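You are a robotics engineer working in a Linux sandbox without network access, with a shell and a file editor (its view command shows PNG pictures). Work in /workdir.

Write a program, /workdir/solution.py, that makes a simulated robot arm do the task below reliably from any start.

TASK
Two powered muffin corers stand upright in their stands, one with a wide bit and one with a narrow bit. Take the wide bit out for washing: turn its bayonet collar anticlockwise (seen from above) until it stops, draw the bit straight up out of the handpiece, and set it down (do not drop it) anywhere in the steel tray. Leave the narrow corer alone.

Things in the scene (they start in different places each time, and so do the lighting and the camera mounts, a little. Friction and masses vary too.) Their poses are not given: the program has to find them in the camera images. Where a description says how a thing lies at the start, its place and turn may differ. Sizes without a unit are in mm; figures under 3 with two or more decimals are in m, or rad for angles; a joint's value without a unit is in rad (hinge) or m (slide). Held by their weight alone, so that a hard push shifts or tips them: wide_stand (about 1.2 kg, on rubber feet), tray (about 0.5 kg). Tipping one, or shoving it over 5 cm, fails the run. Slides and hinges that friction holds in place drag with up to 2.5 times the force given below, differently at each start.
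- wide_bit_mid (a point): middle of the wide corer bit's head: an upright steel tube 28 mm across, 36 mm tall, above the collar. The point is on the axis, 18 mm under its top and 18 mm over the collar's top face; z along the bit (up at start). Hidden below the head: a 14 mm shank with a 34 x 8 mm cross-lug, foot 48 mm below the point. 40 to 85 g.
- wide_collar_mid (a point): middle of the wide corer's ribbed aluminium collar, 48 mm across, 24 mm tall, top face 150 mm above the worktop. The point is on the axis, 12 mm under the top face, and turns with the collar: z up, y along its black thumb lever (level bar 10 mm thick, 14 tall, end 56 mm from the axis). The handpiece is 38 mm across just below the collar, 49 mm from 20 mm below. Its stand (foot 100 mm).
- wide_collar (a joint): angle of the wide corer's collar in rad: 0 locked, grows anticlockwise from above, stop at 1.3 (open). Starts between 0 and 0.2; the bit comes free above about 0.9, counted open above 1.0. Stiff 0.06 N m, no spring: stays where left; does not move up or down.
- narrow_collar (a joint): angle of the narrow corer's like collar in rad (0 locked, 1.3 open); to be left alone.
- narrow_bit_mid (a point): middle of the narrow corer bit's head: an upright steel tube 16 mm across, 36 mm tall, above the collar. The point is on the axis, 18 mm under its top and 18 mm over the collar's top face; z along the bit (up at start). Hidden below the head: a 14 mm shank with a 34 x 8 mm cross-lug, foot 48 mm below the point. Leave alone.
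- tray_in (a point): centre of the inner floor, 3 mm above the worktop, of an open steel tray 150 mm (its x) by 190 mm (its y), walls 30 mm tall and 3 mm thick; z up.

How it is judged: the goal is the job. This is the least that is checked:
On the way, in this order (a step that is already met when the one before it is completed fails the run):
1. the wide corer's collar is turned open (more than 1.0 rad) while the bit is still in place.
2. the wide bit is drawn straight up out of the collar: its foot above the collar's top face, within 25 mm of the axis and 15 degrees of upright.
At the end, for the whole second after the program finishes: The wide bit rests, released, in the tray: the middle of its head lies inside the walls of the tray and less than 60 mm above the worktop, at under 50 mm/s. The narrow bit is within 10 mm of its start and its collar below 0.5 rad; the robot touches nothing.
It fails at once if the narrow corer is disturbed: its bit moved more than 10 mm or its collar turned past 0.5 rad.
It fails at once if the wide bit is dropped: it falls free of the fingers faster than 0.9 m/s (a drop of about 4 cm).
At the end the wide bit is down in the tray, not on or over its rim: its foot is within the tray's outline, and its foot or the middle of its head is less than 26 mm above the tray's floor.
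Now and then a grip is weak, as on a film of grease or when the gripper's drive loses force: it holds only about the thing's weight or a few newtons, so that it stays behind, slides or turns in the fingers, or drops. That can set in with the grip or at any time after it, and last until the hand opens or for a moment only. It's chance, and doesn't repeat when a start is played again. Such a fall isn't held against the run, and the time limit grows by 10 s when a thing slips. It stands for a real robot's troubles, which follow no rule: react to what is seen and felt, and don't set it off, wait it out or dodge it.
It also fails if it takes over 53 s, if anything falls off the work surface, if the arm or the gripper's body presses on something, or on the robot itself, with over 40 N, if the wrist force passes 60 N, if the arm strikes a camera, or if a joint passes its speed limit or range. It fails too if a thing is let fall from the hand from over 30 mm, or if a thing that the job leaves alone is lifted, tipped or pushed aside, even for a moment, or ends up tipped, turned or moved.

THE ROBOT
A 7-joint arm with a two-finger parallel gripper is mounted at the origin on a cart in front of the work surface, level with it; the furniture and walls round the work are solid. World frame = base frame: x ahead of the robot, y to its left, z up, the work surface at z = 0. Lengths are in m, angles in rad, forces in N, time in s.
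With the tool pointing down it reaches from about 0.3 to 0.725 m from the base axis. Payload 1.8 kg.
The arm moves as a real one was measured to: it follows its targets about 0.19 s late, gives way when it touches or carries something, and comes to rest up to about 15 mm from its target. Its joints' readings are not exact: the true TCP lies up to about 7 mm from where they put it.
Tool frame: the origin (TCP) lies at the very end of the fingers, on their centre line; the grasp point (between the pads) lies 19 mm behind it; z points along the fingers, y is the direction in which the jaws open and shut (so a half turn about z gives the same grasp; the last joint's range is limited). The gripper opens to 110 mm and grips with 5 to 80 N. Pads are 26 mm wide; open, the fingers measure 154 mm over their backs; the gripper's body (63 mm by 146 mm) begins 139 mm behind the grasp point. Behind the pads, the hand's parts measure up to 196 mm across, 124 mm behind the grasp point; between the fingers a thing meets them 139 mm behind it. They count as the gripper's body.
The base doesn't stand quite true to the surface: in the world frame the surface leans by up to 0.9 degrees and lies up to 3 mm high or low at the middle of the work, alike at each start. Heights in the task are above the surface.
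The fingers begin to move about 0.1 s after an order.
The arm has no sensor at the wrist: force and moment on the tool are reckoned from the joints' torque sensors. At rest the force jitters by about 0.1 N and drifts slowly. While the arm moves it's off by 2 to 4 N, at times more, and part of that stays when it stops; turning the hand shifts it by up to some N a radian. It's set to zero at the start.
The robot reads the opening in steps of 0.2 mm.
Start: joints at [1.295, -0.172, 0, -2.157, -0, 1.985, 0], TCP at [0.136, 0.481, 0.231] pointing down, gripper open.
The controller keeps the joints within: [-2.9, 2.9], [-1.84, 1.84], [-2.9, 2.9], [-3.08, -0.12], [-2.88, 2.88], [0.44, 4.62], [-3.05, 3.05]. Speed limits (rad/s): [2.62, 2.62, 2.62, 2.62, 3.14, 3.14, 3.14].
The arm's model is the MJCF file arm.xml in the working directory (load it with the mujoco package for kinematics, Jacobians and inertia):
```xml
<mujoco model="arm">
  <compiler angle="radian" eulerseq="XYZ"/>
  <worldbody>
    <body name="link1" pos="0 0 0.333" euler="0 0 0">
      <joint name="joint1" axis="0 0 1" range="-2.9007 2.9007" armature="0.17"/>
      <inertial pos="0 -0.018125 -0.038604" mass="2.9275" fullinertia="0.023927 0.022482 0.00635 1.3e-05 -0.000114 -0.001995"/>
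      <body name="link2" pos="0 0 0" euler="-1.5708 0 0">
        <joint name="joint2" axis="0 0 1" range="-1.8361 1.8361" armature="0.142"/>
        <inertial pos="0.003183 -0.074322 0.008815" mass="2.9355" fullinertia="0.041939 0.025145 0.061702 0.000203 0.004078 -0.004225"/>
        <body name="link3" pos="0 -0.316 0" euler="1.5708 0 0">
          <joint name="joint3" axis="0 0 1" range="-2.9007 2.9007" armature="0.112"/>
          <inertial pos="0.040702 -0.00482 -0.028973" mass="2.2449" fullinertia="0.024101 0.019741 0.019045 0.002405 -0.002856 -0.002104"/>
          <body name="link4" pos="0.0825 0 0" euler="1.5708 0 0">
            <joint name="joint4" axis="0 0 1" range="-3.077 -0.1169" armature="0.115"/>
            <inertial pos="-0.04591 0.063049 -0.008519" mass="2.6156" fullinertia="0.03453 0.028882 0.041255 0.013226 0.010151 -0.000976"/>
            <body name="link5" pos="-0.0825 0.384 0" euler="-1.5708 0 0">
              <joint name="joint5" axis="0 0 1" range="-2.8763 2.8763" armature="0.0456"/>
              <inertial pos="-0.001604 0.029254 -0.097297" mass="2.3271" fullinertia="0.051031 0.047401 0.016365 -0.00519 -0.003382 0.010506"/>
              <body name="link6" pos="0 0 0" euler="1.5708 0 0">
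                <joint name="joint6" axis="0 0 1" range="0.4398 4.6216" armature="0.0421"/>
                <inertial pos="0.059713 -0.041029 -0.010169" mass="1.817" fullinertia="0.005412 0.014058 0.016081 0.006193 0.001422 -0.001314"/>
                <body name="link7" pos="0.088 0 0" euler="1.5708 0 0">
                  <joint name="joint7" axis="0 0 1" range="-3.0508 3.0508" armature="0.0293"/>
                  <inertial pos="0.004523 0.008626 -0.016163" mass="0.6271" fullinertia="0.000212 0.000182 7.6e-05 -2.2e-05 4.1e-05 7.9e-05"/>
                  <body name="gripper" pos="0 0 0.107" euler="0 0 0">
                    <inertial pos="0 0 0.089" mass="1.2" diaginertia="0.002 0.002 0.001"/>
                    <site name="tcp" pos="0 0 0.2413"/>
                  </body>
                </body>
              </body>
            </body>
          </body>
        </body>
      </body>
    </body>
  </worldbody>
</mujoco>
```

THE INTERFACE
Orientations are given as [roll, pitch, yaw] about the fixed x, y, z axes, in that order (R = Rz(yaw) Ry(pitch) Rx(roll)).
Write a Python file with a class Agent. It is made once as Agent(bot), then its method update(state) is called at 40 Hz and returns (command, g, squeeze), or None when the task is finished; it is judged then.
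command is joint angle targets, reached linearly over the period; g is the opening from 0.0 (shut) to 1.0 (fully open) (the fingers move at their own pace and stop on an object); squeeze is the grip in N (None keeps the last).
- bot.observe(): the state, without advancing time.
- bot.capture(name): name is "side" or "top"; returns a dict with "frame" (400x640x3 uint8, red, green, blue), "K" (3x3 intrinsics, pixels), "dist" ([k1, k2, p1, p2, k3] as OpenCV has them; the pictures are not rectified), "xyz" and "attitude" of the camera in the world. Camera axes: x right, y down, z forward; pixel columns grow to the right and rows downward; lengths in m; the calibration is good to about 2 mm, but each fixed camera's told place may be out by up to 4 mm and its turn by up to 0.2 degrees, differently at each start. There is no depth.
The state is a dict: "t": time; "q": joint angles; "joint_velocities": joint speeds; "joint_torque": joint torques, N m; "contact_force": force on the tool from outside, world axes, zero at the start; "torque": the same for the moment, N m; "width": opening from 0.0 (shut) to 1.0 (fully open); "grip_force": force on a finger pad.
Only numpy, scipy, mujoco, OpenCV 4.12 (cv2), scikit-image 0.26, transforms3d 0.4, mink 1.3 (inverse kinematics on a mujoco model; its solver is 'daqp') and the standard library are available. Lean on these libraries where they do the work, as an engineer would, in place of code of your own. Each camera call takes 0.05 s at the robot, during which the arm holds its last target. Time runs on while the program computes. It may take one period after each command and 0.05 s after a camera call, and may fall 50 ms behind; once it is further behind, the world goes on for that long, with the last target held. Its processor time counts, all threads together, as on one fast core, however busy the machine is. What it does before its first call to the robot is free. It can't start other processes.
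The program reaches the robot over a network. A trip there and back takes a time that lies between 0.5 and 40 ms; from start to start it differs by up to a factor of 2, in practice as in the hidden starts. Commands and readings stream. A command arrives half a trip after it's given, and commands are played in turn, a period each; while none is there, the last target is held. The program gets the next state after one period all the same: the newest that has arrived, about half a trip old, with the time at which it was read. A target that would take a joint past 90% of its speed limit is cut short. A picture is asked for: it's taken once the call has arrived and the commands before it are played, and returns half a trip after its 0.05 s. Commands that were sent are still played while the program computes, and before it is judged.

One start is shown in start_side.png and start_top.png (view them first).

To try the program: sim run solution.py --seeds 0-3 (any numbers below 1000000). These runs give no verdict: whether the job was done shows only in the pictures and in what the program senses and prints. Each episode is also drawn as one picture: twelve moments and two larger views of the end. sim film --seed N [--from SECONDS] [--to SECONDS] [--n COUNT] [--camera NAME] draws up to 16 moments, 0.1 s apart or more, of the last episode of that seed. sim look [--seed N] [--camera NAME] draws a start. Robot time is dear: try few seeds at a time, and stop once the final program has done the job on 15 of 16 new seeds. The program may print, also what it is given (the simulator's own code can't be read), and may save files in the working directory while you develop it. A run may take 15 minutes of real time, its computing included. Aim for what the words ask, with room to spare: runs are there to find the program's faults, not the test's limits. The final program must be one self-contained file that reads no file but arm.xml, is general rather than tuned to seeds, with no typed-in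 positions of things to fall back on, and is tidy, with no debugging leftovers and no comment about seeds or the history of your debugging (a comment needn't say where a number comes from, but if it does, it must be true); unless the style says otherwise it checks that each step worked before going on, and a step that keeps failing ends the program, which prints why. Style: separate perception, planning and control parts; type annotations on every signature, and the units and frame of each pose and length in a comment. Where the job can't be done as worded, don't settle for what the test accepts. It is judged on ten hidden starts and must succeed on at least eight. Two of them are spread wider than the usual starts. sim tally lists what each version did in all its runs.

View /workdir/start_side.png

View /workdir/start_top.png

```bash
cd /workdir; ls -la; sim --help; sim run --help; sim look --help; sim film --help; nproc; python -V
```

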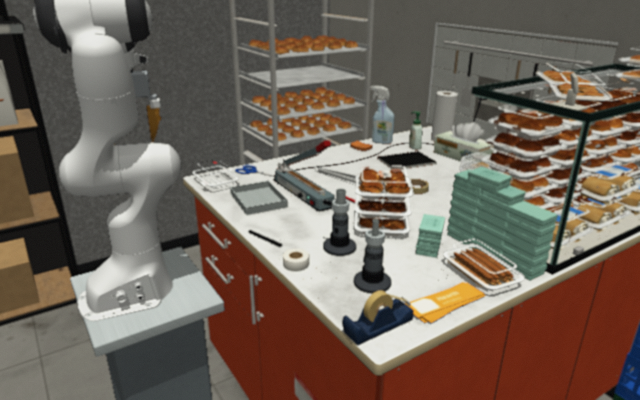

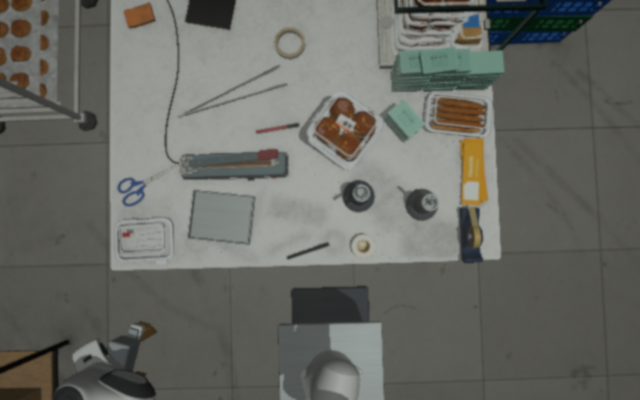

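```text
total 644
drwxr-xr-x  3 agent agent   4096 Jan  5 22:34 .
drwxr-xr-x 23 root  root    4096 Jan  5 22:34 ..
-rw-r--r--  1 agent agent   2518 Jan  1  1970 arm.xml
drwxr-xr-x  2 agent agent   4096 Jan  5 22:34 pics
-rw-r--r--  1 agent agent 381604 Jan  1  1970 start_side.png
-rw-r--r--  1 agent agent 256355 Jan  1  1970 start_top.png
usage: sim [-h] {run,look,film,tally} ...

positional arguments:
  {run,look,film,tally}

options:
  -h, --help            show this help message and exit
usage: sim run [-h] [--seeds SEEDS] [--film] program

positional arguments:
  program

options:
  -h, --help     show this help message and exit
  --seeds SEEDS
  --film
usage: sim look [-h] [--seed SEED] [--camera CAMERA]

options:
  -h, --help       show this help message and exit
  --seed SEED
  --camera CAMERA
usage: sim film [-h] [--seed SEED] [--from START] [--to STOP] [--n N]
                [--camera CAMERA]

options:
  -h, --help       show this help message and exit
  --seed SEED
  --from START
  --to STOP
  --n N
  --camera CAMERA
4
Python 3.13.15
```

```bash
cd /workdir; mkdir -p data; cat > grab.py <<'E'
import numpy as np, pickle, time, os
class Agent:
    def __init__(s, bot): s.bot=bot
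    def update(s, st):
        d={n:[s.bot.capture(n) for _ in range(3)] for n in ("side","top")}
        d['st']=st
        n=len([f for f in os.listdir('data') if f.startswith('s')])
        fn=f'data/s{time.time_ns()}.pkl'
        pickle.dump(d,open(fn,'wb'))
        print(fn)
        for k in ("side","top"):
            print(k,{a:np.round(b,4).tolist() for a,b in d[k][0].items() if a!='frame'})
        print(st)
        return None
E
time sim run grab.py --seeds 0-3; ls data pics; time sim look --seed 5
```

```text
seed 0: ran (1.62 s)
  peaks (forces smoothed over 0.04 s; joint_speed as a share of its limit): {'wrist_N': 0.07, 'joint_speed': 0.0}
  printed:
    data/s1799188569560975559.pkl
    side {'K': [[495.2397, 0.0, 322.305], [0.0, 495.2397, 195.1344], [0.0, 0.0, 1.0]], 'dist': [0.0186, 0.0, 0.0, 0.0, 0.0], 'xyz': [-0.2373, -1.1107, 0.717], 'attitude': [-1.99, 0.0084, -0.6107]}
    top {'K': [[516.4591, 0.0, 324.0574], [0.0, 516.4591, 195.2244], [0.0, 0.0, 1.0]], 'dist': [-0.0374, 0.0, 0.0, 0.0, 0.0], 'xyz': [0.4243, 0.0117, 1.573], 'attitude': [-3.0647, -0.0025, -1.5667]}
    {'t': 0.0, 'q': array([ 1.29499232e+00, -1.72908912e-01, -4.84350700e-04, -2.15705086e+00,
           -2.33033439e-07,  1.98511645e+00,  1.49620875e-05]), 'joint_velocities': array([-0.00063144, -0.00059352, -0.00077549, -0.0003187 ,  0.00016008,
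            0.00155108,  0.00034751]), 'joint_torque': array([ 3.91654851e-01, -2.68822333e+01,  3.34631658e-01,  2.50694718e+01,
            7.67056457e-01,  2.65564693e+00, -1.74597412e-02]), 'contact_force': array([0., 0., 0.]), 'torque': array([-0.00266473, -0.00172365, -0.00400818]), 'grip_force': 0.0, 'width': 1.0007239819004525}
seed 1: ran (1.62 s)
  peaks (forces smoothed over 0.04 s; joint_speed as a share of its limit): {'wrist_N': 0.07, 'joint_speed': 0.0}
  printed:
    data/s1799188569455385872.pkl
    side {'K': [[495.2397, 0.0, 322.305], [0.0, 495.2397, 195.1344], [0.0, 0.0, 1.0]], 'dist': [0.0186, 0.0, 0.0, 0.0, 0.0], 'xyz': [-0.2201, -1.1055, 0.7402], 'attitude': [-2.0205, -0.0028, -0.6007]}
    top {'K': [[516.4591, 0.0, 324.0574], [0.0, 516.4591, 195.2244], [0.0, 0.0, 1.0]], 'dist': [-0.0374, 0.0, 0.0, 0.0, 0.0], 'xyz': [0.4266, 0.0002, 1.5701], 'attitude': [-3.087, -0.0067, -1.5903]}
    {'t': 0.0, 'q': array([ 1.29500186e+00, -1.72900173e-01, -4.97649502e-04, -2.15706035e+00,
            2.46076993e-06,  1.98514167e+00, -3.88651683e-06]), 'joint_velocities': array([-0.00054329, -0.00036962,  0.00037472,  0.00020285,  0.00023576,
            0.00109346,  0.00052023]), 'joint_torque': array([ 3.95736526e-01, -2.68518618e+01,  3.49232365e-01,  2.51056257e+01,
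            7.94111040e-01,  2.66731173e+00, -1.79352778e-02]), 'contact_force': array([0., 0., 0.]), 'torque': array([ 0.00395531, -0.00904958,  0.00267741]), 'grip_force': 0.0, 'width': 1.0007239819004525}
seed 2: ran (1.62 s)
  peaks (forces smoothed over 0.04 s; joint_speed as a share of its limit): {'wrist_N': 0.07, 'joint_speed': 0.0}
  printed:
    data/s1799188569919706344.pkl
    side {'K': [[495.2397, 0.0, 322.305], [0.0, 495.2397, 195.1344], [0.0, 0.0, 1.0]], 'dist': [0.0186, 0.0, 0.0, 0.0, 0.0], 'xyz': [-0.2155, -1.1118, 0.735], 'attitude': [-1.9868, 0.0064, -0.5942]}
    top {'K': [[516.4591, 0.0, 324.0574], [0.0, 516.4591, 195.2244], [0.0, 0.0, 1.0]], 'dist': [-0.0374, 0.0, 0.0, 0.0, 0.0], 'xyz': [0.4108, -0.0063, 1.5966], 'attitude': [-3.0678, 0.0035, -1.5999]}
    {'t': 0.0, 'q': array([ 1.29501470e+00, -1.72899846e-01, -4.91516332e-04, -2.15705175e+00,
           -7.91417140e-06,  1.98514932e+00,  2.46865782e-06]), 'joint_velocities': array([ 3.47243207e-04, -1.29083521e-04,  8.50950525e-05, -7.58213799e-04,
            1.61334288e-04,  7.85846169e-04,  3.33872435e-04]), 'joint_torque': array([  0.39110694, -26.87973938,   0.30383969,  25.06914051,
             0.77537706,   2.65770821,  -0.05031136]), 'contact_force': array([0., 0., 0.]), 'torque': array([ 0.00099613,  0.00519689, -0.00283042]), 'grip_force': 0.0, 'width': 1.0007239819004525}
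seed 3: ran (1.62 s)
  peaks (forces smoothed over 0.04 s; joint_speed as a share of its limit): {'wrist_N': 0.07, 'joint_speed': 0.0}
  printed:
    data/s1799188569639171636.pkl
    side {'K': [[495.2397, 0.0, 322.305], [0.0, 495.2397, 195.1344], [0.0, 0.0, 1.0]], 'dist': [0.0186, 0.0, 0.0, 0.0, 0.0], 'xyz': [-0.2379, -1.1151, 0.731], 'attitude': [-2.0009, -0.0392, -0.5861]}
    top {'K': [[516.4591, 0.0, 324.0574], [0.0, 516.4591, 195.2244], [0.0, 0.0, 1.0]], 'dist': [-0.0374, 0.0, 0.0, 0.0, 0.0], 'xyz': [0.4263, -0.0069, 1.5921], 'attitude': [-3.0801, 0.0029, -1.5833]}
    {'t': 0.0, 'q': array([ 1.29500545e+00, -1.72901562e-01, -5.01040834e-04, -2.15705283e+00,
            1.52952168e-05,  1.98513665e+00,  5.47563056e-06]), 'joint_velocities': array([ 3.25516130e-05, -1.00992823e-05, -3.95169174e-04, -6.17845893e-04,
           -1.30745959e-04,  2.69024298e-04,  2.55253108e-04]), 'joint_torque': array([ 4.21941967e-01, -2.68667697e+01,  3.19696342e-01,  2.50414036e+01,
            7.74587460e-01,  2.67533661e+00, -1.15966073e-02]), 'contact_force': array([0., 0., 0.]), 'torque': array([-0.00263243, -0.00365956, -0.0055961 ]), 'grip_force': 0.0, 'width': 1.0007239819004525}
4 run
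data:
s1799188569455385872.pkl
s1799188569560975559.pkl
s1799188569639171636.pkl
s1799188569919706344.pkl

pics:
picture: /workdir/pics/look_1.png

real	0m9.621s
user	0m0.030s
sys	0m0.000s

real	0m2.635s
user	0m0.021s
sys	0m0.004s
```

```bash
cd /workdir; cat > grabs.sh <<'E'
sim run grab.py --seeds $1 | awk '/^seed/{s=$2; sub(":","",s)} /data\/s1/{print "mv " $1 " data/seed" s ".pkl"}' | sh
E
cd data; mv s1799188569560975559.pkl seed0.pkl; mv s1799188569455385872.pkl seed1.pkl; mv s1799188569919706344.pkl seed2.pkl; mv s1799188569639171636.pkl seed3.pkl; cd ..
sh grabs.sh 4-15; ls data
python -c "
import pickle,cv2,numpy as np
for c in ('top','side'):
  for k in (0,1):
    im=[pickle.load(open(f'data/seed{i}.pkl','rb'))[c][0]['frame'][...,::-1] for i in range(8*k,8*k+8)]
    cv2.imwrite(f'pics/{c}{k}.png',np.vstack([np.hstack(im[i:i+2]) for i in range(0,8,2)]))
d=pickle.load(open('data/seed0.pkl','rb'))
print((d['top'][0]['frame'].astype(float)-d['top'][1]['frame']).std(), d['top'][0]['xyz'],d['top'][1]['xyz'])
"
```

View /workdir/pics/top0.png

View /workdir/pics/side0.png

View /workdir/pics/top1.png

View /workdir/pics/look_1.png

```text
seed0.pkl
seed1.pkl
seed10.pkl
seed11.pkl
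seed12.pkl
seed13.pkl
seed14.pkl
seed15.pkl
seed2.pkl
seed3.pkl
seed4.pkl
seed5.pkl
seed6.pkl
seed7.pkl
seed8.pkl
seed9.pkl
0.7484496888822408 [0.42430453 0.01165324 1.57299254] [0.42430453 0.01165324 1.57299254]
```

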